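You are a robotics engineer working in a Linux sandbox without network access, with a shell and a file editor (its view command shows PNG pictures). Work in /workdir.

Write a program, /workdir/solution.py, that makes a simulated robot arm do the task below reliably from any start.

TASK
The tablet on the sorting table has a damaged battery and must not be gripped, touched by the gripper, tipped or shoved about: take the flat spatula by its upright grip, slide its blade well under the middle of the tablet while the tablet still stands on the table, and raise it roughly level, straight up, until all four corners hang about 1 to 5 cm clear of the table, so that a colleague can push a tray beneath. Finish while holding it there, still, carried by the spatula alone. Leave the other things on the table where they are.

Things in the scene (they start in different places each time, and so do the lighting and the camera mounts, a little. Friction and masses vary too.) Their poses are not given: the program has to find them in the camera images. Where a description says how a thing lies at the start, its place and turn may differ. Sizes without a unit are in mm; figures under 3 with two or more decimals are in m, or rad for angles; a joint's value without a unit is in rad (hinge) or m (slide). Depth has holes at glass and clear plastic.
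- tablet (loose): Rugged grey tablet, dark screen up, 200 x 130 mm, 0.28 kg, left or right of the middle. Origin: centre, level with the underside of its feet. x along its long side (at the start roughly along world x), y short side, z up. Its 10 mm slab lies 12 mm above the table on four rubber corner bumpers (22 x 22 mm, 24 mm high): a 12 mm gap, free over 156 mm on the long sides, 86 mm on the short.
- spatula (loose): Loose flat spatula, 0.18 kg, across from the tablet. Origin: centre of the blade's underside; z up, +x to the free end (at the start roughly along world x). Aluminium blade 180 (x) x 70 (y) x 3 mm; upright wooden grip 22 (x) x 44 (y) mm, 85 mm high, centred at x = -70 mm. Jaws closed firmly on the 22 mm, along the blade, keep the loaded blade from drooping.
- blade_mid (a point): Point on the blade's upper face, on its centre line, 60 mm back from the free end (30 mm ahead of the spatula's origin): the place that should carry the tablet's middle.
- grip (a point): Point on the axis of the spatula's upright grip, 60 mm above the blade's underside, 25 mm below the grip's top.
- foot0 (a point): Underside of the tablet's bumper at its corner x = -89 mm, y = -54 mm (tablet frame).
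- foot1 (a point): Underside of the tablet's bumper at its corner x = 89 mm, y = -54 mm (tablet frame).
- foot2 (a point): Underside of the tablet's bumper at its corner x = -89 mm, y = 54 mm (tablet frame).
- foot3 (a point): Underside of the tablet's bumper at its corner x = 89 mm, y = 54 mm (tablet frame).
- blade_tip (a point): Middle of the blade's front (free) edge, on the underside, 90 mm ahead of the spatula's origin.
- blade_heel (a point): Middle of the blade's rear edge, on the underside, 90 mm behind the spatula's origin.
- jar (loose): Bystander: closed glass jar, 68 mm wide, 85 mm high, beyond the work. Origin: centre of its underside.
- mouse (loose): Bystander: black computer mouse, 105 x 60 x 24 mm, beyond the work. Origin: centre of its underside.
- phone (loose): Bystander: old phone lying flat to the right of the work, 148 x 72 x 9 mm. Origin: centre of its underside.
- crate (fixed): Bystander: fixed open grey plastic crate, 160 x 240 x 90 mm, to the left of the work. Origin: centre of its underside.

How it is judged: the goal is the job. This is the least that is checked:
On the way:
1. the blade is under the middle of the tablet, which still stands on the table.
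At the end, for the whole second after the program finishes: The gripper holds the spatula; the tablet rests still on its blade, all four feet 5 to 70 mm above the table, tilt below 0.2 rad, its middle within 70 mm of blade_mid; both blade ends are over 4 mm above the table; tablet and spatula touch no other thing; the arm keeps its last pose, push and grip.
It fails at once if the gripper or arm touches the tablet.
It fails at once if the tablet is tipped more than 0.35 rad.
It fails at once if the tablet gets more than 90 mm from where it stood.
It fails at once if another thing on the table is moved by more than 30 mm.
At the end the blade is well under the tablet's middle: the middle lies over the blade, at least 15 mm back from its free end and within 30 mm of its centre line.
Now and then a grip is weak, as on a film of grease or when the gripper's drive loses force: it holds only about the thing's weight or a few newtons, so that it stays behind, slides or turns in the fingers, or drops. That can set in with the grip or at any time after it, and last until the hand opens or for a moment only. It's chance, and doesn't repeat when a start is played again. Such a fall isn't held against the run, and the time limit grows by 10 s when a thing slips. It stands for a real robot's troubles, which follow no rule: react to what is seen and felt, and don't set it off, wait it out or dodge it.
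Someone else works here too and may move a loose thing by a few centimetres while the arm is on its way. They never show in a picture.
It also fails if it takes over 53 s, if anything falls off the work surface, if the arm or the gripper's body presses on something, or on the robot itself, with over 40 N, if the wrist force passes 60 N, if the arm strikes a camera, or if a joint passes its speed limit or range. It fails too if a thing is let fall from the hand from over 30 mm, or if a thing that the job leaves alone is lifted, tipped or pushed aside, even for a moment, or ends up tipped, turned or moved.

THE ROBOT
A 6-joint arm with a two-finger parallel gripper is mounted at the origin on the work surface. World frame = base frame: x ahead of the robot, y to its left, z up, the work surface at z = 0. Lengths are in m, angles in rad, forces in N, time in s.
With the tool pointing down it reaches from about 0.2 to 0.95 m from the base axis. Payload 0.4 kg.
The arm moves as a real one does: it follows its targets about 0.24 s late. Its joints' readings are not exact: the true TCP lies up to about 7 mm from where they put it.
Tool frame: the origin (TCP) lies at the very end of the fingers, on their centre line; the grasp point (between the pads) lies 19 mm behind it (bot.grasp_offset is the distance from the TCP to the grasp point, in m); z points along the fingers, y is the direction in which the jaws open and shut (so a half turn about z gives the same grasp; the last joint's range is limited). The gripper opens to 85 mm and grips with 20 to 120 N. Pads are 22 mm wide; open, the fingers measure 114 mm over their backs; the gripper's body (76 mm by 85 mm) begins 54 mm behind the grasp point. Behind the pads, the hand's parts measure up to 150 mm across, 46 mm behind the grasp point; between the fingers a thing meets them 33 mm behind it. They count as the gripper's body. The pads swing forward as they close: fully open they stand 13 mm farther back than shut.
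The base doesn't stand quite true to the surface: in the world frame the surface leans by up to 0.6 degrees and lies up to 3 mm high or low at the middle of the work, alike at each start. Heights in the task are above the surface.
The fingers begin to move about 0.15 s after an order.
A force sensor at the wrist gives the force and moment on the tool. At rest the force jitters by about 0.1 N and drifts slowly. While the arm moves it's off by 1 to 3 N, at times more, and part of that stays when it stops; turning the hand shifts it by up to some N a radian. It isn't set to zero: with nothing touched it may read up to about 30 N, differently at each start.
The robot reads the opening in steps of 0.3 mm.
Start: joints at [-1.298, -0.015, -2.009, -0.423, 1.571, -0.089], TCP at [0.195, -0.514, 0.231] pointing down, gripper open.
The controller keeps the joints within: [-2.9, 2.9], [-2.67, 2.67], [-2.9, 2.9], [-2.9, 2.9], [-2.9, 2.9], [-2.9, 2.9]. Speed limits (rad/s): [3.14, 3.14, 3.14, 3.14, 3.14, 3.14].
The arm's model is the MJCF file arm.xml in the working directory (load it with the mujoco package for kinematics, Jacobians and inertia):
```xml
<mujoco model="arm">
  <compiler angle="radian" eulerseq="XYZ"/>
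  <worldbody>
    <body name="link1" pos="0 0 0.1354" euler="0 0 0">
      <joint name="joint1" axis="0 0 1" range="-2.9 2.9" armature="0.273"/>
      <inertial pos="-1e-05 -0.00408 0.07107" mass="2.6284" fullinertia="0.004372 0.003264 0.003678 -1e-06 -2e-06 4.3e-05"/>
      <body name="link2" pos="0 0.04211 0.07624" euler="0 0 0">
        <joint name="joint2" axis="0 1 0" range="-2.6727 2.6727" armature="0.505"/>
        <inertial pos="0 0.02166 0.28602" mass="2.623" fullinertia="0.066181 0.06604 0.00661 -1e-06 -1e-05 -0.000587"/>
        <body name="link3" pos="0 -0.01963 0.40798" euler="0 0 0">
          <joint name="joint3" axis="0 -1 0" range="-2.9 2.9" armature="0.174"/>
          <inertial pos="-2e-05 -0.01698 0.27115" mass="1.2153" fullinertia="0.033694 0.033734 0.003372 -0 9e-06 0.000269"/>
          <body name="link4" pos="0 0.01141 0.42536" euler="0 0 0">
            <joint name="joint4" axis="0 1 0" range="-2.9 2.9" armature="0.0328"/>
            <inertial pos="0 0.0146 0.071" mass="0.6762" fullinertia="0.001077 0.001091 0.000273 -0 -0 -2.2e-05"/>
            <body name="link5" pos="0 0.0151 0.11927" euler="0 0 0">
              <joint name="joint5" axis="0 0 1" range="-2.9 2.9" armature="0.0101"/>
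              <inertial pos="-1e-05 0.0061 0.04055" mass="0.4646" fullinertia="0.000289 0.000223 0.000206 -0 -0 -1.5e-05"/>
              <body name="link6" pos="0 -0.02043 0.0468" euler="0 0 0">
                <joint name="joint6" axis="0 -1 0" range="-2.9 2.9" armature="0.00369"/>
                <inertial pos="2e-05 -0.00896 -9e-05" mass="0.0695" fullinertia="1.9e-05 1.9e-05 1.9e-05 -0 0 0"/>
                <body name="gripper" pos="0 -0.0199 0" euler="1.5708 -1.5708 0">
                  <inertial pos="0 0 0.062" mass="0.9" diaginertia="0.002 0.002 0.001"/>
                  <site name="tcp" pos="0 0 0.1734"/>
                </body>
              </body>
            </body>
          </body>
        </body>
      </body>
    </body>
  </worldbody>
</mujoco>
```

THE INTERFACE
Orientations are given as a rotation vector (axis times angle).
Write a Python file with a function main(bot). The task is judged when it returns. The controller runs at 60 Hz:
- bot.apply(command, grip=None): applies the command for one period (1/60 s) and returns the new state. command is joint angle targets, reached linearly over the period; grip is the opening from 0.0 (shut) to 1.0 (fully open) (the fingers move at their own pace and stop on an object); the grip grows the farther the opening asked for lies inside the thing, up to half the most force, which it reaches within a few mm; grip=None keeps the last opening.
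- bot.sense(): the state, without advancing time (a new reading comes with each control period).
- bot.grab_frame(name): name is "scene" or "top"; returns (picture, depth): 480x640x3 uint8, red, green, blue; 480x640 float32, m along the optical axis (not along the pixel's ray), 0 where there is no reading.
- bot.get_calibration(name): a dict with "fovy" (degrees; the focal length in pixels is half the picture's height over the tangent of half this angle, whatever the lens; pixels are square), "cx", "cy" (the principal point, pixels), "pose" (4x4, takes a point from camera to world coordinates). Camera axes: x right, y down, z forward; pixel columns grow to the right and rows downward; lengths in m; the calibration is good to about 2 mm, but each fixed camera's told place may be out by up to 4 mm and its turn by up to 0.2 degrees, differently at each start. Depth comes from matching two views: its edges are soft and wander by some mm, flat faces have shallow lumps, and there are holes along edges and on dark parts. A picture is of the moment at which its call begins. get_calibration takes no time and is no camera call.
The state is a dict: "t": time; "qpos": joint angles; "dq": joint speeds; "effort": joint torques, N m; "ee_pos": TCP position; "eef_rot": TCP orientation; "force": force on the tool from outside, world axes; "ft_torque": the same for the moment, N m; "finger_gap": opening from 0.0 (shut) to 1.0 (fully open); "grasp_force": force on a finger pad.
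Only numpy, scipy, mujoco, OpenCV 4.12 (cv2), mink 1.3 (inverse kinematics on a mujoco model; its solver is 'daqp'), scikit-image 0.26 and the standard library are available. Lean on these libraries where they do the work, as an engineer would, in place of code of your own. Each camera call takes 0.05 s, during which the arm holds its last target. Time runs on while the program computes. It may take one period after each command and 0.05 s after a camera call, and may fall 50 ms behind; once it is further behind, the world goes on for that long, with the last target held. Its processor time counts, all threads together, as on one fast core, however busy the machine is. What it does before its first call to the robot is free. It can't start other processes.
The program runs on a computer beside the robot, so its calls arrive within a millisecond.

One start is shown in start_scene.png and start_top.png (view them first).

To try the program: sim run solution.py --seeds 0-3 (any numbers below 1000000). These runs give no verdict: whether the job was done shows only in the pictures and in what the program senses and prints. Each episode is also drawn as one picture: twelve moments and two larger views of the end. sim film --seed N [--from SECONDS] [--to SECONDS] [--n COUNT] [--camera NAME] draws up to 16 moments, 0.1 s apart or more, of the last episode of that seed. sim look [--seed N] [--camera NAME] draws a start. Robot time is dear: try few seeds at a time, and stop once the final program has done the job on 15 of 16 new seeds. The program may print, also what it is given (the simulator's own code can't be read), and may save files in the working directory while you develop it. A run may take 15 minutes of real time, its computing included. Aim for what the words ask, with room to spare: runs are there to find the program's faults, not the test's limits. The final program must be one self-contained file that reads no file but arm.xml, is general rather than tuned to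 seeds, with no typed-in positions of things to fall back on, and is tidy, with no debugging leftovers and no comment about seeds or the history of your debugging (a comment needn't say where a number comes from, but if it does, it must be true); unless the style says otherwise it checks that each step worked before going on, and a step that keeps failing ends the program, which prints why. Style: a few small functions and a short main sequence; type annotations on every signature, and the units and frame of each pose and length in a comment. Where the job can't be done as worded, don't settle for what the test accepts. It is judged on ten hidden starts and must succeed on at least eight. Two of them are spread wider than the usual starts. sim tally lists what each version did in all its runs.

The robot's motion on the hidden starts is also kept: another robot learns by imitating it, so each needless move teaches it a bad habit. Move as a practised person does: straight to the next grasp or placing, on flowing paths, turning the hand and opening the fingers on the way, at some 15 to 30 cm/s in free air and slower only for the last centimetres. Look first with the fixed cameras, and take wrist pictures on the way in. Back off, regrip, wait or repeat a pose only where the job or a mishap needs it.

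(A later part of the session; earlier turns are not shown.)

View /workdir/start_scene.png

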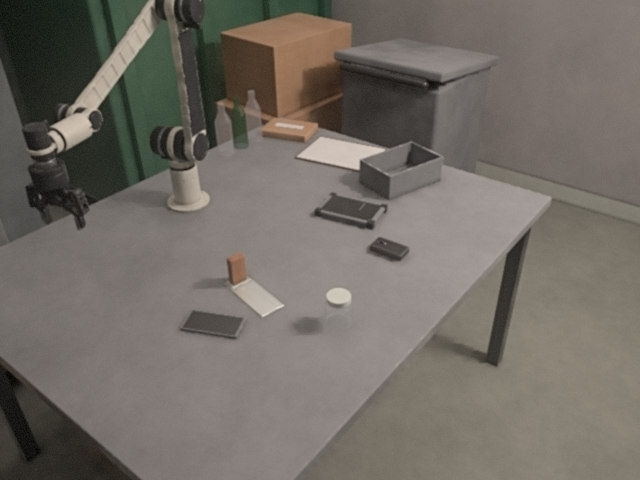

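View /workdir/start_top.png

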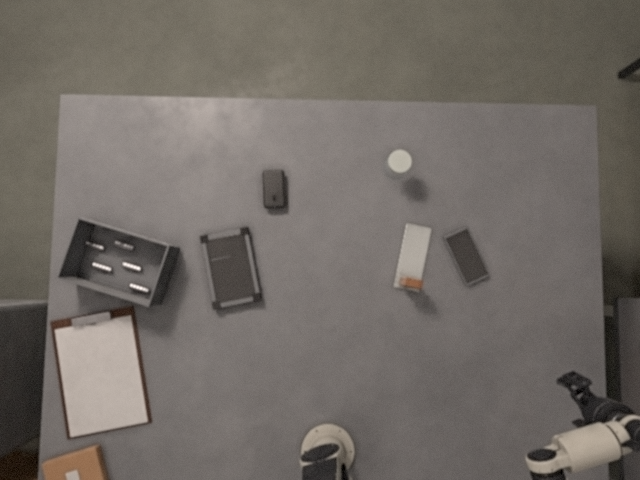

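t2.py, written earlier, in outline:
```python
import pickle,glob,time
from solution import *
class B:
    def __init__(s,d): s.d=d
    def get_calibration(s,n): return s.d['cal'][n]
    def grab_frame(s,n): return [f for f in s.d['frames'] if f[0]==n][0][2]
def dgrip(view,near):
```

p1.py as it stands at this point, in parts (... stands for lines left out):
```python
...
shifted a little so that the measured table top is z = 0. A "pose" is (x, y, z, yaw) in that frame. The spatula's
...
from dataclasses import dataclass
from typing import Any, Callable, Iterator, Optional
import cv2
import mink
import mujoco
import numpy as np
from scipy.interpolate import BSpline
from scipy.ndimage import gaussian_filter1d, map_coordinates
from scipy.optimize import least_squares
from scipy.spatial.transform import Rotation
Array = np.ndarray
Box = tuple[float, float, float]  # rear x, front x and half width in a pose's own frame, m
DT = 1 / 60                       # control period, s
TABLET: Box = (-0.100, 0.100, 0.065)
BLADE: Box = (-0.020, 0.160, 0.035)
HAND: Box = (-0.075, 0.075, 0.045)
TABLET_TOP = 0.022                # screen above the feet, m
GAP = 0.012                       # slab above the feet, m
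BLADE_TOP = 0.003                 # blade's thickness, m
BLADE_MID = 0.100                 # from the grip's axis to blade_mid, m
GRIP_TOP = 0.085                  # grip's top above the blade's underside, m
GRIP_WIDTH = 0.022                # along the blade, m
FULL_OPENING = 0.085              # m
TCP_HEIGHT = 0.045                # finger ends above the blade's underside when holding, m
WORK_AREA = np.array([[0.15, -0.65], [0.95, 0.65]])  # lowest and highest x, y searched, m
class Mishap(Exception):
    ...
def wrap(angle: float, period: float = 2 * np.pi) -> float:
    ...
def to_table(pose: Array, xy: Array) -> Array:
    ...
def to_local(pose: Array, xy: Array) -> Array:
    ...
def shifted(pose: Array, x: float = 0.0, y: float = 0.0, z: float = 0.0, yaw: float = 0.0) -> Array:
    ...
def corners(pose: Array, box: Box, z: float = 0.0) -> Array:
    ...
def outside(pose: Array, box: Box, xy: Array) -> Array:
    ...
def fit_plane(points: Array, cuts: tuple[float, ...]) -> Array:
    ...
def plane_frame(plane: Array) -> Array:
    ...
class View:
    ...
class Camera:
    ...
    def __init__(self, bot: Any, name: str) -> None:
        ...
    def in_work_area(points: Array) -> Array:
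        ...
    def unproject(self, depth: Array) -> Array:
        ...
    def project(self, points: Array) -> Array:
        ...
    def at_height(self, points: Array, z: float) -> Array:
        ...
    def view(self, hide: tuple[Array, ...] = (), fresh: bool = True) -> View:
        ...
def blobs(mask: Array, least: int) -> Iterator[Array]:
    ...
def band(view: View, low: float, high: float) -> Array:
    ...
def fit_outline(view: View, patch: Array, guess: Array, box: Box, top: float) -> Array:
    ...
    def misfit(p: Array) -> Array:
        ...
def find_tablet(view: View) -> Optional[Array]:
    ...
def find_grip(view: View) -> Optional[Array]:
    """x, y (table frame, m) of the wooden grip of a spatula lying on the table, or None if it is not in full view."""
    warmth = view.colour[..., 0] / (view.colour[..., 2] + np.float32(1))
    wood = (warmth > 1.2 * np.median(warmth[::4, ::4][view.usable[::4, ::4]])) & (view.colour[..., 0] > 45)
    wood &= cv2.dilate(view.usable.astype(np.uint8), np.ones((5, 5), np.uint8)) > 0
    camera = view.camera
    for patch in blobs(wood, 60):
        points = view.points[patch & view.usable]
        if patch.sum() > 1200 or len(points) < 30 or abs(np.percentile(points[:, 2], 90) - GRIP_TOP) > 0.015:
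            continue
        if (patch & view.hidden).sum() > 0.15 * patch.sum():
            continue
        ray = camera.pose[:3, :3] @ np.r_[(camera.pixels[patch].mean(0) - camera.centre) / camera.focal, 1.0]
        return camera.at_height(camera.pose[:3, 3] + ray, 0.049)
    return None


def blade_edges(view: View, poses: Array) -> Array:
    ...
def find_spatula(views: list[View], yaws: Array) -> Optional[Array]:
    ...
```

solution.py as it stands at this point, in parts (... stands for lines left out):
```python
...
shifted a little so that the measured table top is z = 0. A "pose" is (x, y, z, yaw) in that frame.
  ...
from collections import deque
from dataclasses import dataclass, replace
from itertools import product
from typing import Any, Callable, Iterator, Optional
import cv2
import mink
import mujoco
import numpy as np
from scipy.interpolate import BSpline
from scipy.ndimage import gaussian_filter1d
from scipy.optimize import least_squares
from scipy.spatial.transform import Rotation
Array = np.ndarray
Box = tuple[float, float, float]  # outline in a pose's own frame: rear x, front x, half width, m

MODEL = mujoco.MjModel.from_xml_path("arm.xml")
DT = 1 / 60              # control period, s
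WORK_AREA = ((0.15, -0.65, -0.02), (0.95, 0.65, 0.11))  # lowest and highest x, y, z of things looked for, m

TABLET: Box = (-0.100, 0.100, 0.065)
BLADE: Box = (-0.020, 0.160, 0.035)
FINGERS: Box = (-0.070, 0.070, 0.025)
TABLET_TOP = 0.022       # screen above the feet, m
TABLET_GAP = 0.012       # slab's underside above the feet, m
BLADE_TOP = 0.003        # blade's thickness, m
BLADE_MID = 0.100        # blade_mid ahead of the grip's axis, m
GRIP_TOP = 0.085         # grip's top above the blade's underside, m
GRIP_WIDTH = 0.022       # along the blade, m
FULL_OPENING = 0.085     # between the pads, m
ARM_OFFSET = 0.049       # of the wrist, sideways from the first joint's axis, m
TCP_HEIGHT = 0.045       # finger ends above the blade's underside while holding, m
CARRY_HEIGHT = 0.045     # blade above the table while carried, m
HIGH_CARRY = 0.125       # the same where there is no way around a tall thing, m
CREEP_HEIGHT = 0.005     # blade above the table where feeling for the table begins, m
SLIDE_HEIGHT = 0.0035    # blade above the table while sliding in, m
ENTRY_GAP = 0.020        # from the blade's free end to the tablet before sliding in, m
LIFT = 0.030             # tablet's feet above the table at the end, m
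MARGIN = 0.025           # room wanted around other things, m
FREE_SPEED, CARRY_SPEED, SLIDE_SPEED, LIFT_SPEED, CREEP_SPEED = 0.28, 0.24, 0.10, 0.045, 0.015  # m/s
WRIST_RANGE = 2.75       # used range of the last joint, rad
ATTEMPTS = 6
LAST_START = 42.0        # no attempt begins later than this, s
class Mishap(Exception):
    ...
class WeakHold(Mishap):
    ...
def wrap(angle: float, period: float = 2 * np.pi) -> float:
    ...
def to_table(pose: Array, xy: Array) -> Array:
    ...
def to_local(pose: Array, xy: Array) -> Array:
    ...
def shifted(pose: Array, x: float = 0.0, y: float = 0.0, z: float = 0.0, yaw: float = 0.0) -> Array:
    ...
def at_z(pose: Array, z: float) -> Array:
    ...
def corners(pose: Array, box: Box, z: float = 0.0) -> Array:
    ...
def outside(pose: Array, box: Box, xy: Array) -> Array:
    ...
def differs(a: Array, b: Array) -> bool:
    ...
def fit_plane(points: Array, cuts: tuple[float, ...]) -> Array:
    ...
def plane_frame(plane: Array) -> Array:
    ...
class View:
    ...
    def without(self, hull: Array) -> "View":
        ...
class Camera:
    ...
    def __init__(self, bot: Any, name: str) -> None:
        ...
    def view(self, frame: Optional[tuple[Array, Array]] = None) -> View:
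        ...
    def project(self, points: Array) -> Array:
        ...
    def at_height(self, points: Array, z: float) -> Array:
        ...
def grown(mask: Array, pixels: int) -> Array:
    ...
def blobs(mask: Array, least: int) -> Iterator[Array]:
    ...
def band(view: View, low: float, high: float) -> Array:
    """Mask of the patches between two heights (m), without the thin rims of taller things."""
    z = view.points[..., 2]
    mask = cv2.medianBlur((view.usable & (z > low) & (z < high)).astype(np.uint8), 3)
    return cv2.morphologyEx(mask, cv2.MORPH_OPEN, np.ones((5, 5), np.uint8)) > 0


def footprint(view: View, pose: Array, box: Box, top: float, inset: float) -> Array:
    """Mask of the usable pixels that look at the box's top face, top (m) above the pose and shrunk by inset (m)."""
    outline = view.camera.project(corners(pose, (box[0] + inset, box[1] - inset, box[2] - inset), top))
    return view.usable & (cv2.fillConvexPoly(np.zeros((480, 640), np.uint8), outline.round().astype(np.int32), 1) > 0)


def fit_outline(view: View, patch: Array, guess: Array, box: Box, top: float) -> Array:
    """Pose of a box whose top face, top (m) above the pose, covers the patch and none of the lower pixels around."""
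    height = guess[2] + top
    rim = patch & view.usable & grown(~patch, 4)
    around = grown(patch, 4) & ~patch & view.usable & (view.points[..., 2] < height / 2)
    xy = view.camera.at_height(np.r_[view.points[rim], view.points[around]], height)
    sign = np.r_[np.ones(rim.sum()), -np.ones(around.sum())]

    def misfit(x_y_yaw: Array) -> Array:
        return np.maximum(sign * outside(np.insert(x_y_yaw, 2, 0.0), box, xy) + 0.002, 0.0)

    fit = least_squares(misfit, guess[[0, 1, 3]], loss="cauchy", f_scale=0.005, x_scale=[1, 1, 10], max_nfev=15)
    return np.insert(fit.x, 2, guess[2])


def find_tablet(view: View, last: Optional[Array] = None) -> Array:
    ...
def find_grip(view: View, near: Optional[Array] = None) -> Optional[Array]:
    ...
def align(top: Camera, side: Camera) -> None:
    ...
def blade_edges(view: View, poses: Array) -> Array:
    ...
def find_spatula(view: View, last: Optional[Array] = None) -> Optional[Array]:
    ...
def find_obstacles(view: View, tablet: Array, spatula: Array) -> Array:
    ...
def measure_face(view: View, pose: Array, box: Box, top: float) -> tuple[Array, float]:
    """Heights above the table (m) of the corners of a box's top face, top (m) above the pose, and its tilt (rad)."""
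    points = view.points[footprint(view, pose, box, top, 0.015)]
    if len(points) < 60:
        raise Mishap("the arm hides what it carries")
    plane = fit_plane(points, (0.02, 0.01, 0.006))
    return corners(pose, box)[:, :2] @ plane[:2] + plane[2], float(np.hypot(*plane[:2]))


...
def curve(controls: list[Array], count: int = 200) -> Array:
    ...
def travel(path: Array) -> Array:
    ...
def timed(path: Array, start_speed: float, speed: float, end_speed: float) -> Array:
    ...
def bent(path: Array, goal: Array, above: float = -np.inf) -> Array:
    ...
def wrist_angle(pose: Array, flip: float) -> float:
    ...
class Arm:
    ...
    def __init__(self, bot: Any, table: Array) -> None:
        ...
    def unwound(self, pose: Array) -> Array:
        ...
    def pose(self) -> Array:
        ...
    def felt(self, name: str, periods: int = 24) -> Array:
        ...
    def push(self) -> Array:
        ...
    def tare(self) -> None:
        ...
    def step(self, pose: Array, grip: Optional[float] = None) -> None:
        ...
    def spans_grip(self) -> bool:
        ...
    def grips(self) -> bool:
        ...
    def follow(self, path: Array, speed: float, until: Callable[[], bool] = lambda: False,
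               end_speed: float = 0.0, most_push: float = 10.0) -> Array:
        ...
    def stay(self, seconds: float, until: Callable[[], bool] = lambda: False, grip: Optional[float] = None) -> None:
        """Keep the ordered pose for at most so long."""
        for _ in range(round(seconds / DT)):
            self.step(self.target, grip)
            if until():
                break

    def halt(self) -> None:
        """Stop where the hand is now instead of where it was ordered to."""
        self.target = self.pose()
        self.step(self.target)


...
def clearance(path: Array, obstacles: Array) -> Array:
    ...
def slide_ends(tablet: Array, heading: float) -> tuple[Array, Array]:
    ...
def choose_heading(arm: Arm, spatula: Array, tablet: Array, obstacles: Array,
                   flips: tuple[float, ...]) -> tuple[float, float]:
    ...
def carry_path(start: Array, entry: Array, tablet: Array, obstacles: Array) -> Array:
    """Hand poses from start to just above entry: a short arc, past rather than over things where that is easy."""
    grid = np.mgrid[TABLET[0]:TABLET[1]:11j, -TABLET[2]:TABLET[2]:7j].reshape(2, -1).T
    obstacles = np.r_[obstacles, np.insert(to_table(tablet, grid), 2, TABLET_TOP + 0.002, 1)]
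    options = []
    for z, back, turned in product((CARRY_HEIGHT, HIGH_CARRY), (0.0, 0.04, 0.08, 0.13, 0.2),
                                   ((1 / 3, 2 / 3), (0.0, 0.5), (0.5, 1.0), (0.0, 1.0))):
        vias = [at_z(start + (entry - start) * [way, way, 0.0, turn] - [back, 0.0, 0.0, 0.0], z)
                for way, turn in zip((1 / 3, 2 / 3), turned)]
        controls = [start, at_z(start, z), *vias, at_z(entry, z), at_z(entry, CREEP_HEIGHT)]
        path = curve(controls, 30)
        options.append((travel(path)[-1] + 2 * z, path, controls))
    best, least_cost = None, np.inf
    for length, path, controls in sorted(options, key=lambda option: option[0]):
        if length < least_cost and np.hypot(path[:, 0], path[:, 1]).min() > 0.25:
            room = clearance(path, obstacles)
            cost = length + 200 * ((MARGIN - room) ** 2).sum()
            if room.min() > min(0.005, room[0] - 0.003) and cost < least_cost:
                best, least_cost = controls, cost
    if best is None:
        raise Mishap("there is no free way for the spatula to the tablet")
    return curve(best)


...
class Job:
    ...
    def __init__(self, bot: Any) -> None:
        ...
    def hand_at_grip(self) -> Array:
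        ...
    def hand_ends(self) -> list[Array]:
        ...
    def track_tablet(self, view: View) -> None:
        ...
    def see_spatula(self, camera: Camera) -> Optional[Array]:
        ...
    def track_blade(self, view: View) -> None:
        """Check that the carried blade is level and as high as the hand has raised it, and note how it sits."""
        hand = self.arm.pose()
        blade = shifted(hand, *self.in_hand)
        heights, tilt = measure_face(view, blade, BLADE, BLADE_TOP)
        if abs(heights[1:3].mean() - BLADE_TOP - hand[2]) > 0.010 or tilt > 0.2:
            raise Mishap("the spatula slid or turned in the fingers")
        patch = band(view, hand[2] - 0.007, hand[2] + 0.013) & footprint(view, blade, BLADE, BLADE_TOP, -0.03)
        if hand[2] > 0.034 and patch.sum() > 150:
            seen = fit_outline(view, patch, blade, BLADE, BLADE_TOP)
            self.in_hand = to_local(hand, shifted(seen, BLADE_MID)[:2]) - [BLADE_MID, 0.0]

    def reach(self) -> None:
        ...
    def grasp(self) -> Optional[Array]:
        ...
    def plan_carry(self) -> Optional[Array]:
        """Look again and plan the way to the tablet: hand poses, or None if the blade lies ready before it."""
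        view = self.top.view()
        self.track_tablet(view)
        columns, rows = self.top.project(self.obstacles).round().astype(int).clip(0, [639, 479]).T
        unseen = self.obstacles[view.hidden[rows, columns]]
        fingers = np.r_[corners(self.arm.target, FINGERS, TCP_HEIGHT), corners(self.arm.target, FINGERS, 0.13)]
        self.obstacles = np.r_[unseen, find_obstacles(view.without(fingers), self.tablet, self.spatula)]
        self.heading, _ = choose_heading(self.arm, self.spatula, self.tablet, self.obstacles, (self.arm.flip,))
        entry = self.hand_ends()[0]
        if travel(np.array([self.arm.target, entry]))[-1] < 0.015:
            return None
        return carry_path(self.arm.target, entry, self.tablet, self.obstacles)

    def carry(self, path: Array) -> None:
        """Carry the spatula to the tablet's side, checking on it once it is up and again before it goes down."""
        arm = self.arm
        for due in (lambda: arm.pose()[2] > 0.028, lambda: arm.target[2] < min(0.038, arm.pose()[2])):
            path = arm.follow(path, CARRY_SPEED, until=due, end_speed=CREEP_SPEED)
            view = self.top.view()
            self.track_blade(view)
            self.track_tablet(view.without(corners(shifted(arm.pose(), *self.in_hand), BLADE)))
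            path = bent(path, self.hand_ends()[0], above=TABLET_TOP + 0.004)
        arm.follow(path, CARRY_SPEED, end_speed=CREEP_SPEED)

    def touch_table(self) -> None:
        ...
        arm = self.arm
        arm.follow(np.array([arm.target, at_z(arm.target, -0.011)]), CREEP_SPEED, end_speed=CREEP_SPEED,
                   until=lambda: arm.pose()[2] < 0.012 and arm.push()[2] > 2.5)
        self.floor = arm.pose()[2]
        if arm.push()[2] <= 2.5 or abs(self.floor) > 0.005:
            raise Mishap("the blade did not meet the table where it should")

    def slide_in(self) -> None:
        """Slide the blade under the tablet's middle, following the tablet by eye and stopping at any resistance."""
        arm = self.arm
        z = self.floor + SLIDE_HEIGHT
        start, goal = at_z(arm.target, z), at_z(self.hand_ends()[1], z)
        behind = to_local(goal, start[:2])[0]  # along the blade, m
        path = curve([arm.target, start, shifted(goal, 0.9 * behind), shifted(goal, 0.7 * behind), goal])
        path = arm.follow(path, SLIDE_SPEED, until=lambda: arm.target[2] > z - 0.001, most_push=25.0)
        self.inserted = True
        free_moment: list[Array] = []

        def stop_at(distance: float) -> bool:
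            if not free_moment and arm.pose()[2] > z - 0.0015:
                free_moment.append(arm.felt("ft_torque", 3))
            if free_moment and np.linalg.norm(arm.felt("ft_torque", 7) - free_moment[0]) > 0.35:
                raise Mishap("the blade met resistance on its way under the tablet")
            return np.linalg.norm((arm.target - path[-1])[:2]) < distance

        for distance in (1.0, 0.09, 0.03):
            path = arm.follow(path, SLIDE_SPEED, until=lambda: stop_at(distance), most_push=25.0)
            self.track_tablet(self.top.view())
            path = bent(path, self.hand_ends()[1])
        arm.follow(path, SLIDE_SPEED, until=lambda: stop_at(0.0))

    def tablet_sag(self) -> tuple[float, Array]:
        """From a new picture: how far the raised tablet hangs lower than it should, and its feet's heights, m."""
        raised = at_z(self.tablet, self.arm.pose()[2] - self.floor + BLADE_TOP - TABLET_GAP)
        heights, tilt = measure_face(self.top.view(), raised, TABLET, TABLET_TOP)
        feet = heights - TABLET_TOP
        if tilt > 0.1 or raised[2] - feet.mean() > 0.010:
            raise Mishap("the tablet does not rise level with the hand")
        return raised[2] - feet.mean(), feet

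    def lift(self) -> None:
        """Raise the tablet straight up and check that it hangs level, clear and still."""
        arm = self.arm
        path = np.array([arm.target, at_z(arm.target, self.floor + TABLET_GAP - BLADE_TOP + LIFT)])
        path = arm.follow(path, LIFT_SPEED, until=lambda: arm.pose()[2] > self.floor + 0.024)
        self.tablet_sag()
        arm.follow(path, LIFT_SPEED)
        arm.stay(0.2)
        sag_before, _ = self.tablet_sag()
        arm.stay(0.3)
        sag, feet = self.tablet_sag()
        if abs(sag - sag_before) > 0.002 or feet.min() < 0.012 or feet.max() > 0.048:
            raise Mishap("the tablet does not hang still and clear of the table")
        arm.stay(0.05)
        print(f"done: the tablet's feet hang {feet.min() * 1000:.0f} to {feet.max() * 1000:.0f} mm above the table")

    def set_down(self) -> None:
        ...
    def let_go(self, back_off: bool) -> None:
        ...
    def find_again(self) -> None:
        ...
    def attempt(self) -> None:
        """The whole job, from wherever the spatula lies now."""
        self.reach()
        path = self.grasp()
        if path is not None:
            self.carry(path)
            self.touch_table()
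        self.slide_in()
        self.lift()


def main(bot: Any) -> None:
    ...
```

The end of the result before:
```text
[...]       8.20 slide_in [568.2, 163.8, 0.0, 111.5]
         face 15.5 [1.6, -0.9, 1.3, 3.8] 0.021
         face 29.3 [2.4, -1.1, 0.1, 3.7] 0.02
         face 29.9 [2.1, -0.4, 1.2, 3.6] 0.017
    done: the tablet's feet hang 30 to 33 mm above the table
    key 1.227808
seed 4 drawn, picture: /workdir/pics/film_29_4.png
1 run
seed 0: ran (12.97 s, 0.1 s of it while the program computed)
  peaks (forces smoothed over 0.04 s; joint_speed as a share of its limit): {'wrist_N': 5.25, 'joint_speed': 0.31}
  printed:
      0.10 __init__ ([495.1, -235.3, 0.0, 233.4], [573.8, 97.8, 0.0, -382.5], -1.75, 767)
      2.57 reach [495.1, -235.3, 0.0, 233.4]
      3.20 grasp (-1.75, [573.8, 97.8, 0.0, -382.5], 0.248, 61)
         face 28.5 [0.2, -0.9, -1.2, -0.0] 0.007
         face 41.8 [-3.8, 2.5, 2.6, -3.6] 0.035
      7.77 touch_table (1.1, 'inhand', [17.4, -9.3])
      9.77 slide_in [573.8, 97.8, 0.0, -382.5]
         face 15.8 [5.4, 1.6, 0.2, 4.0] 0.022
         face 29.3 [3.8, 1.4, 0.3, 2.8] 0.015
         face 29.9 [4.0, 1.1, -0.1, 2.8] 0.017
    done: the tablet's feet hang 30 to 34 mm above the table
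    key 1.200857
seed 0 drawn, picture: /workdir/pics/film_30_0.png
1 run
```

```bash
cd /workdir; cat > t6.py <<'E'
from t2 import *
d=pickle.load(open('data/r1.200857.pkl','rb')); c=Camera(B(d),'top'); a=[];b=[]
for n,st,fr in d['frames'][4:]:
    if n=='top':
        v=c.view(fr); h=cv2.applyColorMap(np.clip((v.points[...,2]+.01)/.1*255,0,255).astype(np.uint8),cv2.COLORMAP_TURBO); h[v.hidden]//=3
        a.append(v.colour[130:330,130:380,::-1]); b.append(h[130:330,130:380])
cv2.imwrite('v.png',np.vstack([np.hstack(a[1:7]),np.hstack(b[1:7])]))
E
python3 t6.py
```

View /workdir/v.png

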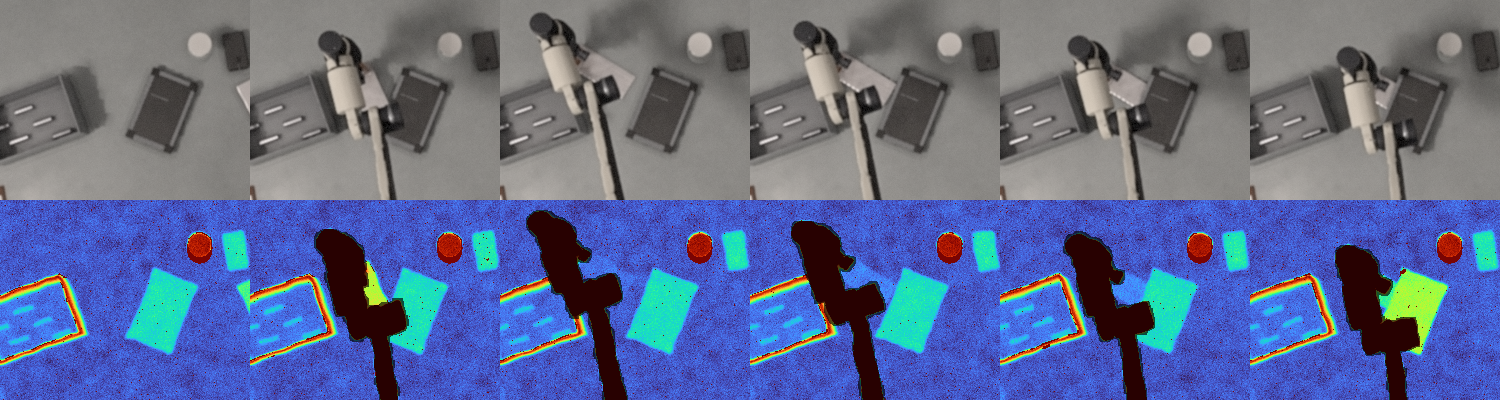

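```bash
cd /workdir; cat > ed.py <<'E'
s=open('solution.py').read()
def rep(a,b):
    global s
    assert s.count(a)==1,a
    s=s.replace(a,b)
def between(a,b,new):
    global s
    i=s.index(a); j=s.index(b,i); s=s[:i]+new+s[j:]
between('def footprint(','def fit_outline(','''def footprint(view: View, pose: Array, box: Box, top: float, inset: float = 0.0) -> Array:
    """Mask of the pixels that look at the box's top face, top (m) above the pose and shrunk by inset (m)."""
    outline = view.camera.project(corners(pose, (box[0] + inset, box[1] - inset, box[2] - inset), top))
    return cv2.fillConvexPoly(np.zeros((480, 640), np.uint8), outline.round().astype(np.int32), 1) > 0


def share_seen(view: View, pose: Array, box: Box, top: float) -> float:
    """How much of the box's top face, top (m) above the pose, the view shows: 0 to 1."""
    face = footprint(view, pose, box, top)
    return (face & view.usable).sum() / max(face.sum(), 1)


''')
rep('view.points[footprint(view, pose, box, top, 0.015)]','view.points[view.usable & footprint(view, pose, box, top, 0.015)]')
rep('''        heights, tilt = measure_face(view, blade''','''        if share_seen(view, blade, BLADE, BLADE_TOP) < 0.25:
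            return
        heights, tilt = measure_face(view, blade''')
rep('''        if hand[2] > 0.034 and patch.sum() > 150:''','''        if hand[2] > 0.034 and patch.sum() > 150 and share_seen(view, blade, BLADE_END, BLADE_TOP) > 0.6:''')
rep('''FINGERS: Box''','''BLADE_END: Box = (0.140, 0.180, 0.035)
FINGERS: Box''')
rep('len(points) < 60','len(points) < 30')
between('    def tablet_sag(','        feet = heights','''    def tablet_sag(self, camera: Camera) -> tuple[float, Array]:
        """From a new picture: how far the raised tablet hangs lower than it should, and its feet's heights, m."""
        raised = at_z(self.tablet, self.arm.pose()[2] - self.floor + BLADE_TOP - TABLET_GAP)
        heights, tilt = measure_face(camera.view(), raised, TABLET, TABLET_TOP)
''')
s=s.replace('self.tablet_sag()','self.tablet_sag(camera)')
rep('def lift(self) -> None:','def lift(self, camera: Camera) -> None:')
rep('and check that it hangs level','and check with the camera that it hangs level')
rep('''    def slide_in(self) -> None:
        """Slide the blade under the tablet's middle, following the tablet by eye and stopping at any resistance."""
''','''    def slide_in(self) -> Camera:
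        """Slide the blade under the tablet's middle, guided by eye; returns a camera that still sees the tablet."""
''')
rep('''            self.track_tablet(self.top.view())
            path = bent(path, self.hand_ends()[1])
        arm.follow(path, SLIDE_SPEED, until=lambda: stop_at(0.0))
''','''            view = self.top.view()
            self.track_tablet(view)
            path = bent(path, self.hand_ends()[1])
        arm.follow(path, SLIDE_SPEED, until=lambda: stop_at(0.0))
        return self.top if share_seen(view, self.tablet, TABLET, TABLET_TOP) > 0.4 else self.side
''')
rep('''        self.slide_in()
        self.lift()''','''        camera = self.slide_in()
        self.lift(camera)''')
open('solution.py','w').write(s)
E
python3 ed.py
cat >> dev.py <<'E'
_ss=share_seen
def share_seen(v,p,b,t):
    r=_ss(v,p,b,t); print('     share',b[:2],round(r,2)); return r
E
(sed 's/TABLET_TOP) > 0.4 else/TABLET_TOP) > 2 else/' solution.py; cat rec.py dev.py) > fo.py; sim run fo.py --seeds 15; sim run fo.py --seeds 5
```

```text
seed 15: ran (11.02 s)
  peaks (forces smoothed over 0.04 s; joint_speed as a share of its limit): {'wrist_N': 4.62, 'joint_speed': 0.35}
  printed:
      0.10 __init__ ([406.8, -223.3, 0.0, -416.6], [550.3, 283.4, 0.0, -437.1], 1.57, 603)
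      2.40 reach [406.8, -223.3, 0.0, -416.6]
      3.03 grasp (1.57, [550.3, 283.4, 0.0, -437.1], 0.248, 62)
         share (-0.02, 0.16) 0.61
         face 28.4 [0.5, -3.4, -5.2, -1.3] 0.033
         share (-0.02, 0.16) 0.51
         face 41.7 [-1.5, -0.8, -3.6, -4.4] 0.04
         share (0.14, 0.18) 0.99
      5.87 touch_table (-0.2, 'inhand', [-3.3, -5.1])
         share (-0.1, 0.1) 0.98
      7.87 slide_in [550.3, 283.4, 0.0, -437.1]
         face 15.7 [-5.3, -8.3, -1.8, 1.3] 0.053
         face 29.3 [-5.8, -1.3, 3.4, -1.1] 0.043
         face 29.9 [-6.5, -4.9, 1.5, -0.1] 0.05
    done: the tablet's feet hang 23 to 31 mm above the table
    key 1.227376
seed 15 drawn, picture: /workdir/pics/film_31_15.png
1 run
seed 5: ran (12.03 s, 0.08 s of it while the program computed)
  peaks (forces smoothed over 0.04 s; joint_speed as a share of its limit): {'wrist_N': 6.64, 'joint_speed': 0.45}
  printed:
      0.10 __init__ ([569.2, 108.4, 0.0, -591.6], [515.9, -243.5, 0.0, -398.0], -1.57, 706)
      3.87 reach [569.2, 108.4, 0.0, -591.6]
      4.50 grasp (-1.57, [515.9, -243.5, 0.0, -398.0], 0.252, 61)
         share (-0.02, 0.16) 0.57
         face 29.3 [0.7, -1.8, -4.0, -1.4] 0.034
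         share (-0.02, 0.16) 0.51
         face 43.1 [-2.5, -3.3, -0.9, -0.1] 0.035
         share (0.14, 0.18) 0.98
      6.88 touch_table (1.1, 'inhand', [-5.0, -4.2])
         share (-0.1, 0.1) 0.99
      8.88 slide_in [515.9, -243.5, 0.0, -398.0]
         face 15.6 [4.1, 4.4, -0.7, -1.0] 0.039
         face 29.3 [2.7, 2.8, 3.1, 3.1] 0.003
         face 29.9 [1.5, 4.2, 1.9, -0.8] 0.022
    done: the tablet's feet hang 29 to 34 mm above the table
    key 1.214955
seed 5 drawn, picture: /workdir/pics/film_32_5.png
1 run
```

```bash
cd /workdir; cat > ed.py <<'E'
s=open('solution.py').read()
def rep(a,b):
    global s
    assert s.count(a)==1,a
    s=s.replace(a,b)
s=s.replace('self.tablet_sag(camera)','self.tablet_sag()')
rep('def tablet_sag(self, camera: Camera)','def tablet_sag(self)')
rep('''        heights, tilt = measure_face(camera.view(), raised, TABLET, TABLET_TOP)
''','''        view = self.top.view()
        if share_seen(view, raised, TABLET, TABLET_TOP) < 0.3:
            view = self.side.view()
        heights, tilt = measure_face(view, raised, TABLET, TABLET_TOP)
''')
rep('def lift(self, camera: Camera) -> None:','def lift(self) -> None:')
rep('and check with the camera that it hangs level','and check that it hangs level')
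rep('abs(sag - sag_before) > 0.002 ','abs(sag - sag_before) > 0.0025 ')
rep('''        camera = self.slide_in()
        self.lift(camera)''','''        self.slide_in()
        self.lift()''')
i=s.index('    def slide_in('); j=s.index('    def tablet_sag(')
s=s[:i]+'''    def slide_in(self) -> None:
        """Slide the blade under the tablet's middle, following the tablet by eye and stopping at any resistance."""
        arm = self.arm
        z = self.floor + SLIDE_HEIGHT
        goal = at_z(self.hand_ends()[1], z)
        behind = to_local(goal, arm.target[:2])[0]  # along the blade, m
        path = curve([arm.target, at_z(arm.target, z), shifted(goal, 0.9 * behind), shifted(goal, 0.7 * behind), goal])
        path = arm.follow(path, SLIDE_SPEED, until=lambda: arm.target[2] > z - 0.001, most_push=25.0)
        self.inserted = True
        free_moment = None  # wrist moment once the blade is off the table, world axes, N m

        def within(distance: float) -> bool:
            """Whether the order is this close (m) to the path's end; raises if the blade is held back."""
            nonlocal free_moment
            if free_moment is None and arm.pose()[2] > z - 0.0015:
                free_moment = arm.felt("ft_torque", 3)
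            if free_moment is not None and np.linalg.norm(arm.felt("ft_torque", 7) - free_moment) > 0.35:
                raise Mishap("the blade met resistance on its way under the tablet")
            return np.linalg.norm((arm.target - path[-1])[:2]) < distance

        for distance in (np.inf, 0.09, 0.03):
            path = arm.follow(path, SLIDE_SPEED, until=lambda: within(distance), most_push=25.0)
            self.track_tablet(self.top.view())
            path = bent(path, self.hand_ends()[1])
        arm.follow(path, SLIDE_SPEED, until=lambda: within(0.0))

'''+s[j:]
rep('''    def halt(self) -> None:''','''    def halt(self) -> None:''')
rep('a short arc, past rather than over things where that is easy.','a short arc that keeps its distance from things.')
open('solution.py','w').write(s)
E
python3 ed.py; awk 'length>120' solution.py; sed -n '300,700p' solution.py; sim run solution.py --seeds 100-107
```

```text

def measure_face(view: View, pose: Array, box: Box, top: float) -> tuple[Array, float]:
    """Heights above the table (m) of the corners of a box's top face, top (m) above the pose, and its tilt (rad)."""
    points = view.points[view.usable & footprint(view, pose, box, top, 0.015)]
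    if len(points) < 30:
        raise Mishap("the arm hides what it carries")
    plane = fit_plane(points, (0.02, 0.01, 0.006))
    return corners(pose, box)[:, :2] @ plane[:2] + plane[2], float(np.hypot(*plane[:2]))


# ---------------------------------------------------------------- moving

def curve(controls: list[Array], count: int = 200) -> Array:
    """Poses (count, 4) along the B-spline that runs from the first to the last of the control poses."""
    degree = min(3, len(controls) - 1)
    knots = np.r_[np.zeros(degree), np.linspace(0, 1, len(controls) - degree + 1), np.ones(degree)]
    return BSpline(knots, np.array(controls), degree)(np.linspace(0, 1, count))


def travel(path: Array) -> Array:
    """Distance along the path (n, 4) to each of its poses, m; a turn of 1 rad counts as 0.13 m."""
    return np.r_[0, np.cumsum(np.linalg.norm(np.diff(path, axis=0) * [1, 1, 1, 0.13], axis=1) + 1e-9)]


def timed(path: Array, start_speed: float, speed: float, end_speed: float) -> Array:
    """One pose per control period along the path (n, 4); speeds in m/s."""
    length = travel(path)
    along = np.linspace(0, length[-1], 400)
    middle = (along[1:] + along[:-1]) / 2
    speeding_up = np.sqrt(start_speed ** 2 + 2 * min(0.7, 4 * speed) * middle)
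    slowing_down = np.sqrt(end_speed ** 2 + 2 * min(0.4, 2 * speed) * (length[-1] - middle))
    clock = np.r_[0, np.cumsum(np.diff(along) / np.minimum(speed, np.minimum(speeding_up, slowing_down)))]
    ticks = np.interp(np.linspace(0, clock[-1], int(clock[-1] / DT) + 2)[1:], clock, along)
    return np.stack([np.interp(ticks, length, column) for column in path.T], 1)


def bent(path: Array, goal: Array, above: float = -np.inf) -> Array:
    """The path bent to end at goal's x, y and yaw; the bend is complete before it sinks below a height (m)."""
    count = max(int((path[:, 2] > above).sum()), 1)
    path = np.r_[np.tile(path[0], (max(8 - count, 0), 1)), path]
    share = np.minimum(np.arange(len(path)) / (max(count, 8) - 1), 1.0)[:, None]
    return path + share ** 2 * (3 - 2 * share) * (goal - path[-1]) * [1, 1, 0, 1]


def wrist_angle(pose: Array, flip: float) -> float:
    """Roughly the last joint's angle, not wrapped, at a hand pose with the jaws turned by flip; rad."""
    first_joint = np.arctan2(pose[1], pose[0]) - np.arcsin(ARM_OFFSET / np.hypot(pose[0], pose[1]))
    return first_joint - np.pi / 2 - pose[3] - flip


class Arm:
    """Moves the hand, pointing square to the table, and watches the fingers and the wrist sensor on the way."""

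    def __init__(self, bot: Any, table: Array) -> None:
        self.bot, self.table = bot, table  # table: 4x4, table frame to world frame, m
        self.state = bot.sense()
        self.recent = deque([self.state] * 24, maxlen=24)
        self.joints = mink.Configuration(MODEL, self.state["qpos"])
        self.task = mink.FrameTask("tcp", "site", position_cost=1.0, orientation_cost=0.3)
        self.limits = [mink.ConfigurationLimit(MODEL)]
        self.flip = 0.0                    # 0 or pi, rad: which jaw faces the blade's free end
        self.holding = False
        self.speed = 0.0                   # of the ordered pose, m/s
        self.target = self.pose()          # hand pose last ordered

    def unwound(self, pose: Array) -> Array:
        """The hand pose with whole turns added to its yaw, so that blending such poses never winds up the wrist."""
        angle = wrist_angle(pose, self.flip)
        return shifted(pose, yaw=angle - wrap(angle))

    def pose(self) -> Array:
        """The hand pose that the joints report."""
        tcp = np.linalg.solve(self.table, np.r_[self.state["ee_pos"], 1.0])
        jaws = Rotation.from_rotvec(self.state["eef_rot"]).as_matrix()[:, 1]
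        return self.unwound(np.array([tcp[0], tcp[1], tcp[2] - TCP_HEIGHT, np.arctan2(jaws[1], jaws[0]) - self.flip]))

    def felt(self, name: str, periods: int = 24) -> Array:
        """Median of a state reading over the last control periods."""
        return np.median([state[name] for state in self.recent][-periods:], axis=0)

    def push(self) -> Array:
        """Sudden change of the force on the tool, world axes, N."""
        return self.felt("force", 3) - self.felt("force")

    def tare(self) -> None:
        """Count pushes from the present force on."""
        self.recent.extend([self.state] * self.recent.maxlen)

    def step(self, pose: Array, grip: Optional[float] = None) -> None:
        """Order a hand pose for one control period."""
        c, s = np.cos(pose[3] + self.flip), np.sin(pose[3] + self.flip)
        tcp = np.array([[-s, c, 0, pose[0]], [c, s, 0, pose[1]], [0, 0, -1, pose[2] + TCP_HEIGHT], [0, 0, 0, 1]])
        self.task.set_target(mink.SE3.from_matrix(self.table @ tcp))
        for _ in range(2):
            velocity = mink.solve_ik(self.joints, [self.task], DT, "daqp", damping=1e-6, limits=self.limits)
            self.joints.integrate_inplace(velocity, DT)
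        self.speed = travel(np.array([self.target, pose]))[-1] / DT
        self.state, self.target = self.bot.apply(self.joints.q, grip), pose
        self.recent.append(self.state)
        if self.holding and not self.grips():
            raise WeakHold("the fingers lost their hold on the spatula")

    def spans_grip(self) -> bool:
        """Whether the fingers stand as far apart as the spatula's grip is wide."""
        return abs(self.felt("finger_gap", 5) * FULL_OPENING - GRIP_WIDTH) < 0.004

    def grips(self) -> bool:
        """Whether the fingers press firmly on the spatula's grip."""
        return self.spans_grip() and self.felt("grasp_force", 5) > 25

    def follow(self, path: Array, speed: float, until: Callable[[], bool] = lambda: False,
               end_speed: float = 0.0, most_push: float = 10.0) -> Array:
        """Follow a path of hand poses (speeds in m/s, force in N); if stopped by until, returns what is left of it."""
        poses = timed(path, self.speed, speed, end_speed)
        for i, pose in enumerate(poses):
            self.step(pose)
            if np.linalg.norm(self.push()) > most_push:
                raise Mishap("the hand ran into something")
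            if until():
                break
        return np.r_[poses[i:], poses[-1:]]

    def stay(self, seconds: float, until: Callable[[], bool] = lambda: False, grip: Optional[float] = None) -> None:
        """Keep the ordered pose for at most so long."""
        for _ in range(round(seconds / DT)):
            self.step(self.target, grip)
            if until():
                break

    def halt(self) -> None:
        """Stop where the hand is now instead of where it was ordered to."""
        self.target = self.pose()
        self.step(self.target)


# ---------------------------------------------------------------- planning

def clearance(path: Array, obstacles: Array) -> Array:
    """At each pose of a path, the room (m, at most MARGIN) from blade and fingers to points (n, 3; table frame)."""
    poses, xy = path[:, None], obstacles[:, :2]
    headroom = poses[..., 2] - obstacles[:, 2]
    blade = np.maximum(outside(poses, BLADE, xy), headroom)
    fingers = np.maximum(outside(poses, FINGERS, xy), headroom + TCP_HEIGHT)
    return np.minimum(blade, fingers).min(axis=1, initial=MARGIN)


def slide_ends(tablet: Array, heading: float) -> tuple[Array, Array]:
    """Spatula poses before and after sliding in, for a heading (rad) of the blade in the tablet's frame."""
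    middle = shifted(at_z(tablet, 0.0), yaw=heading)
    to_edge = TABLET[2] / abs(np.sin(heading))  # from the tablet's middle, along the blade, m
    lead = BLADE[2] / abs(np.tan(heading))      # how much sooner one side of a skewed blade gets there, m
    return shifted(middle, -BLADE[1] - to_edge - lead - ENTRY_GAP), shifted(middle, -BLADE_MID - lead)


def choose_heading(arm: Arm, spatula: Array, tablet: Array, obstacles: Array,
                   flips: tuple[float, ...]) -> tuple[float, float]:
    """The blade's heading (rad, tablet frame) for the nearest free way in under a long side, and the hand's flip."""
    options = []
    for side, skew, flip in product((-1, 1), np.radians([0, -10, 10, -20, 20]), flips):
        heading = side * np.pi / 2 + skew
        entry, inside = slide_ends(tablet, heading)
        wrists = np.array([wrap(wrist_angle(pose, flip)) for pose in (spatula, entry, inside)])
        room = clearance(np.array([entry, inside]), obstacles).min()
        if room > 0.006 and abs(wrists).max() < WRIST_RANGE and 0.25 < np.hypot(*entry[:2]) < 0.85:
            turning = abs(np.diff(np.r_[arm.state["qpos"][5], wrists])).sum()
            cost = np.linalg.norm((entry - spatula)[:2]) + 0.05 * turning + 0.5 * abs(skew)
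            cost += 1500 * (MARGIN - room) ** 2
            options.append((cost, heading, flip))
    if not options:
        raise Mishap("there is no room for the spatula at either long side of the tablet")
    return min(options)[1:]


def carry_path(start: Array, entry: Array, tablet: Array, obstacles: Array) -> Array:
    """Hand poses from start to just above entry: a short arc that keeps its distance from things."""
    grid = np.mgrid[TABLET[0]:TABLET[1]:11j, -TABLET[2]:TABLET[2]:7j].reshape(2, -1).T
    obstacles = np.r_[obstacles, np.insert(to_table(tablet, grid), 2, TABLET_TOP + 0.002, 1)]
    options = []
    for z, back, turned in product((CARRY_HEIGHT, HIGH_CARRY), (0.0, 0.04, 0.08, 0.13, 0.2),
                                   ((1 / 3, 2 / 3), (0.0, 0.5), (0.5, 1.0), (0.0, 1.0))):
        vias = [at_z(start + (entry - start) * [way, way, 0.0, turn] - [back, 0.0, 0.0, 0.0], z)
                for way, turn in zip((1 / 3, 2 / 3), turned)]
        controls = [start, at_z(start, z), *vias, at_z(entry, z), at_z(entry, CREEP_HEIGHT)]
        path = curve(controls, 30)
        options.append((travel(path)[-1] + 2 * z, path, controls))
    best, least_cost = None, np.inf
    for length, path, controls in sorted(options, key=lambda option: option[0]):
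        if length < least_cost and np.hypot(path[:, 0], path[:, 1]).min() > 0.25:
            room = clearance(path, obstacles)
            cost = length + 200 * ((MARGIN - room) ** 2).sum()
            if room.min() > min(0.005, room[0] - 0.003) and cost < least_cost:
                best, least_cost = controls, cost
    if best is None:
        raise Mishap("there is no free way for the spatula to the tablet")
    return curve(best)


# ---------------------------------------------------------------- the job

class Job:
    """The steps of the job, and what is known about the table between them."""

    def __init__(self, bot: Any) -> None:
        self.top, self.side = Camera(bot, "top"), Camera(bot, "scene")
        self.arm = Arm(bot, plane_frame((self.top.plane + self.side.plane) / 2))
        align(self.top, self.side)
        view = self.top.view(self.top.first)
        self.tablet = find_tablet(view)     # tablet pose
        self.spatula = find_spatula(view)   # spatula pose while it lies on the table
        if self.spatula is None:
            raise Mishap("the spatula is not to be seen")
        self.obstacles = find_obstacles(view, self.tablet, self.spatula)  # table frame, m
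        self.heading, self.arm.flip = choose_heading(self.arm, self.spatula, self.tablet, self.obstacles, (0.0, np.pi))
        self.arm.target = self.arm.pose()
        self.in_hand = np.zeros(2)   # x, y of the spatula pose in the hand pose's frame, m
        self.floor = 0.0             # z of the hand pose when the blade lies on the table, m
        self.inserted = False        # the blade is at least partly under the tablet

    def hand_at_grip(self) -> Array:
        """Hand pose for taking the spatula."""
        return self.arm.unwound(shifted(self.spatula, -self.in_hand[0]))

    def hand_ends(self) -> list[Array]:
        """Hand poses before and after sliding in."""
        return [self.arm.unwound(shifted(pose, *-self.in_hand)) for pose in slide_ends(self.tablet, self.heading)]

    def track_tablet(self, view: View) -> None:
        """Take over the tablet's pose from a view, if it was moved."""
        seen = find_tablet(view, self.tablet)
        if differs(seen, self.tablet):
            self.tablet = seen

    def see_spatula(self, camera: Camera) -> Optional[Array]:
        """The lying spatula's pose in a new picture, or None. Under the tablet it counts as not turned."""
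        seen = find_spatula(camera.view(), self.spatula)
        return np.r_[seen[:3], self.spatula[3]] if seen is not None and self.inserted else seen

    def track_blade(self, view: View) -> None:
        """Check that the carried blade is level and as high as the hand has raised it, and note how it sits."""
        hand = self.arm.pose()
        blade = shifted(hand, *self.in_hand)
        if share_seen(view, blade, BLADE, BLADE_TOP) < 0.25:
            return
        heights, tilt = measure_face(view, blade, BLADE, BLADE_TOP)
        if abs(heights[1:3].mean() - BLADE_TOP - hand[2]) > 0.010 or tilt > 0.2:
            raise Mishap("the spatula slid or turned in the fingers")
        patch = band(view, hand[2] - 0.007, hand[2] + 0.013) & footprint(view, blade, BLADE, BLADE_TOP, -0.03)
        if hand[2] > 0.034 and patch.sum() > 150 and share_seen(view, blade, BLADE_END, BLADE_TOP) > 0.6:
            seen = fit_outline(view, patch, blade, BLADE, BLADE_TOP)
            self.in_hand = to_local(hand, shifted(seen, BLADE_MID)[:2]) - [BLADE_MID, 0.0]

    def reach(self) -> None:
        """Bring the open fingers down around the grip, looking on the way whether it has been moved."""
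        arm = self.arm
        grasp, high = self.hand_at_grip(), arm.target[2]
        path = curve([arm.target, at_z(grasp, 0.85 * high), at_z(grasp, 0.5 * high), grasp])
        for z in (z for z in (0.105, 0.05) if z < high):
            path = arm.follow(path, FREE_SPEED, until=lambda: arm.target[2] < z)
            seen = self.see_spatula(self.side)
            if seen is not None and differs(seen, self.spatula):
                self.spatula = seen
                path = bent(path, self.hand_at_grip(), above=GRIP_TOP - TCP_HEIGHT)
        arm.follow(path, FREE_SPEED)

    def grasp(self) -> Optional[Array]:
        """Close the fingers, meanwhile planning the way to the tablet: hand poses, or None if it is there already."""
        arm = self.arm
        self.in_hand[1], self.floor = 0.0, 0.0
        arm.step(arm.target, grip=0.0)
        path = None if self.inserted else self.plan_carry()
        arm.stay(1.2, until=arm.grips)
        if not arm.grips():
            raise WeakHold("the fingers did not close firmly on the grip")
        arm.holding = True
        return path

    def plan_carry(self) -> Optional[Array]:
        """Look again and plan the way to the tablet: hand poses, or None if the blade lies ready before it."""
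        view = self.top.view()
        self.track_tablet(view)
        columns, rows = self.top.project(self.obstacles).round().astype(int).clip(0, [639, 479]).T
        unseen = self.obstacles[view.hidden[rows, columns]]
        fingers = np.r_[corners(self.arm.target, FINGERS, TCP_HEIGHT), corners(self.arm.target, FINGERS, 0.13)]
        self.obstacles = np.r_[unseen, find_obstacles(view.without(fingers), self.tablet, self.spatula)]
        self.heading, _ = choose_heading(self.arm, self.spatula, self.tablet, self.obstacles, (self.arm.flip,))
        entry = self.hand_ends()[0]
        if travel(np.array([self.arm.target, entry]))[-1] < 0.015:
            return None
        return carry_path(self.arm.target, entry, self.tablet, self.obstacles)

    def carry(self, path: Array) -> None:
        """Carry the spatula to the tablet's side, checking on it once it is up and again before it goes down."""
        arm = self.arm
        for due in (lambda: arm.pose()[2] > 0.028, lambda: arm.target[2] < min(0.038, arm.pose()[2])):
            path = arm.follow(path, CARRY_SPEED, until=due, end_speed=CREEP_SPEED)
            view = self.top.view()
            self.track_blade(view)
            self.track_tablet(view.without(corners(shifted(arm.pose(), *self.in_hand), BLADE)))
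            path = bent(path, self.hand_ends()[0], above=TABLET_TOP + 0.004)
        arm.follow(path, CARRY_SPEED, end_speed=CREEP_SPEED)

    def touch_table(self) -> None:
        """Lower the blade until it is felt on the table, which tells how high to slide it."""
        arm = self.arm
        arm.follow(np.array([arm.target, at_z(arm.target, -0.011)]), CREEP_SPEED, end_speed=CREEP_SPEED,
                   until=lambda: arm.pose()[2] < 0.012 and arm.push()[2] > 2.5)
        self.floor = arm.pose()[2]
        if arm.push()[2] <= 2.5 or abs(self.floor) > 0.005:
            raise Mishap("the blade did not meet the table where it should")

    def slide_in(self) -> None:
        """Slide the blade under the tablet's middle, following the tablet by eye and stopping at any resistance."""
        arm = self.arm
        z = self.floor + SLIDE_HEIGHT
        goal = at_z(self.hand_ends()[1], z)
        behind = to_local(goal, arm.target[:2])[0]  # along the blade, m
        path = curve([arm.target, at_z(arm.target, z), shifted(goal, 0.9 * behind), shifted(goal, 0.7 * behind), goal])
        path = arm.follow(path, SLIDE_SPEED, until=lambda: arm.target[2] > z - 0.001, most_push=25.0)
        self.inserted = True
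        free_moment = None  # wrist moment once the blade is off the table, world axes, N m

        def within(distance: float) -> bool:
            """Whether the order is this close (m) to the path's end; raises if the blade is held back."""
            nonlocal free_moment
            if free_moment is None and arm.pose()[2] > z - 0.0015:
                free_moment = arm.felt("ft_torque", 3)
            if free_moment is not None and np.linalg.norm(arm.felt("ft_torque", 7) - free_moment) > 0.35:
                raise Mishap("the blade met resistance on its way under the tablet")
            return np.linalg.norm((arm.target - path[-1])[:2]) < distance

        for distance in (np.inf, 0.09, 0.03):
            path = arm.follow(path, SLIDE_SPEED, until=lambda: within(distance), most_push=25.0)
            self.track_tablet(self.top.view())
            path = bent(path, self.hand_ends()[1])
        arm.follow(path, SLIDE_SPEED, until=lambda: within(0.0))

    def tablet_sag(self) -> tuple[float, Array]:
        """From a new picture: how far the raised tablet hangs lower than it should, and its feet's heights, m."""
        raised = at_z(self.tablet, self.arm.pose()[2] - self.floor + BLADE_TOP - TABLET_GAP)
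        view = self.top.view()
        if share_seen(view, raised, TABLET, TABLET_TOP) < 0.3:
            view = self.side.view()
        heights, tilt = measure_face(view, raised, TABLET, TABLET_TOP)
        feet = heights - TABLET_TOP
        if tilt > 0.1 or raised[2] - feet.mean() > 0.010:
            raise Mishap("the tablet does not rise level with the hand")
        return raised[2] - feet.mean(), feet

    def lift(self) -> None:
        """Raise the tablet straight up and check that it hangs level, clear and still."""
        arm = self.arm
        path = np.array([arm.target, at_z(arm.target, self.floor + TABLET_GAP - BLADE_TOP + LIFT)])
        path = arm.follow(path, LIFT_SPEED, until=lambda: arm.pose()[2] > self.floor + 0.024)
        self.tablet_sag()
        arm.follow(path, LIFT_SPEED)
        arm.stay(0.2)
        sag_before, _ = self.tablet_sag()
        arm.stay(0.3)
        sag, feet = self.tablet_sag()
        if abs(sag - sag_before) > 0.0025 or feet.min() < 0.012 or feet.max() > 0.048:
            raise Mishap("the tablet does not hang still and clear of the table")
        arm.stay(0.05)
        print(f"done: the tablet's feet hang {feet.min() * 1000:.0f} to {feet.max() * 1000:.0f} mm above the table")

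    def set_down(self) -> None:
        """After a mishap: stop, and lower what is still between the fingers until it rests on the table."""
        arm = self.arm
        was_holding, arm.holding = arm.holding, False
        arm.halt()
        if not was_holding:
            return
        self.spatula = at_z(shifted(arm.target, *self.in_hand), 0.0)
        if arm.state["finger_gap"] * FULL_OPENING > GRIP_WIDTH / 2 and arm.target[2] > self.floor:
            arm.follow(np.array([arm.target, at_z(arm.target, self.floor)]), 0.035, most_push=40.0,
                       until=lambda: arm.push()[2] > 5.0)
            arm.stay(0.25, until=lambda: arm.push()[2] > 5.0)
            arm.halt()

    def let_go(self, back_off: bool) -> None:
        """Open the fingers; with back_off, also rise clear of the grip."""
        arm = self.arm
        arm.stay(1.0, until=lambda: arm.state["finger_gap"] > 0.5, grip=1.0 if back_off else 0.7)
        arm.tare()
        if back_off:
            arm.follow(np.array([arm.target, at_z(arm.target, max(arm.target[2], 0.09))]), FREE_SPEED, most_push=40.0)
            arm.stay(0.15)

    def find_again(self) -> None:
        """Find the spatula after letting go of it; if the side camera cannot, draw back for the top camera."""
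        arm = self.arm
        seen = self.see_spatula(self.side)
        if seen is None:
            back = np.r_[arm.target[:2] * max(1 - 0.16 / np.hypot(*arm.target[:2]), 0.65), 0.13, arm.target[3]]
            arm.follow(curve([arm.target, at_z(arm.target, 0.13), back]), FREE_SPEED)
            arm.stay(0.25)
            seen = self.see_spatula(self.top)
        if seen is None:
            raise Mishap("the spatula is not to be seen standing on its blade")
        self.spatula = seen

    def attempt(self) -> None:
seed 100: ran (10.59 s, 0.06 s of it while the program computed)
  peaks (forces smoothed over 0.04 s; joint_speed as a share of its limit): {'wrist_N': 5.5, 'joint_speed': 0.46}
  printed:
    done: the tablet's feet hang 29 to 31 mm above the table
seed 101: ran (12.1 s, 0.08 s of it while the program computed)
  peaks (forces smoothed over 0.04 s; joint_speed as a share of its limit): {'wrist_N': 6.1, 'joint_speed': 0.56}
  printed:
    done: the tablet's feet hang 29 to 32 mm above the table
seed 102: ran (10.5 s, 0.07 s of it while the program computed)
  peaks (forces smoothed over 0.04 s; joint_speed as a share of its limit): {'wrist_N': 9.0, 'joint_speed': 0.41}; upsets: ['spatula was moved 26 mm at 1.9 s']
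  printed:
    done: the tablet's feet hang 30 to 32 mm above the table
seed 103: ran (14.08 s, 0.08 s of it while the program computed)
  peaks (forces smoothed over 0.04 s; joint_speed as a share of its limit): {'wrist_N': 10.66, 'joint_speed': 0.38}; upsets: ['spatula was moved 18 mm at 3.1 s']
  printed:
    5.0 s: the fingers lost their hold on the spatula
    done: the tablet's feet hang 29 to 31 mm above the table
seed 104: ran (10.83 s)
  peaks (forces smoothed over 0.04 s; joint_speed as a share of its limit): {'wrist_N': 5.53, 'joint_speed': 0.57}
  printed:
    done: the tablet's feet hang 29 to 30 mm above the table
seed 105: ran (17.35 s, 0.07 s of it while the program computed)
  peaks (forces smoothed over 0.04 s; joint_speed as a share of its limit): {'wrist_N': 5.55, 'joint_speed': 0.56}; upsets: ['spatula was moved 29 mm at 2.1 s']
  printed:
    7.9 s: the fingers lost their hold on the spatula
    10.3 s: the fingers lost their hold on the spatula
    done: the tablet's feet hang 29 to 30 mm above the table
seed 106: ran (12.34 s, 0.09 s of it while the program computed)
  peaks (forces smoothed over 0.04 s; joint_speed as a share of its limit): {'wrist_N': 9.29, 'joint_speed': 0.27}
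  printed:
    done: the tablet's feet hang 30 to 30 mm above the table
seed 107: ran (10.88 s)
  peaks (forces smoothed over 0.04 s; joint_speed as a share of its limit): {'wrist_N': 7.57, 'joint_speed': 0.27}
  printed:
    done: the tablet's feet hang 29 to 33 mm above the table
seed 100 drawn, picture: /workdir/pics/film_40_100.png
seed 101 drawn, picture: /workdir/pics/film_40_101.png
seed 102 drawn, picture: /workdir/pics/film_40_102.png
seed 103 drawn, picture: /workdir/pics/film_40_103.png
seed 104 drawn, picture: /workdir/pics/film_40_104.png
seed 105 drawn, picture: /workdir/pics/film_40_105.png
seed 106 drawn, picture: /workdir/pics/film_40_106.png
seed 107 drawn, picture: /workdir/pics/film_40_107.png
8 run
```

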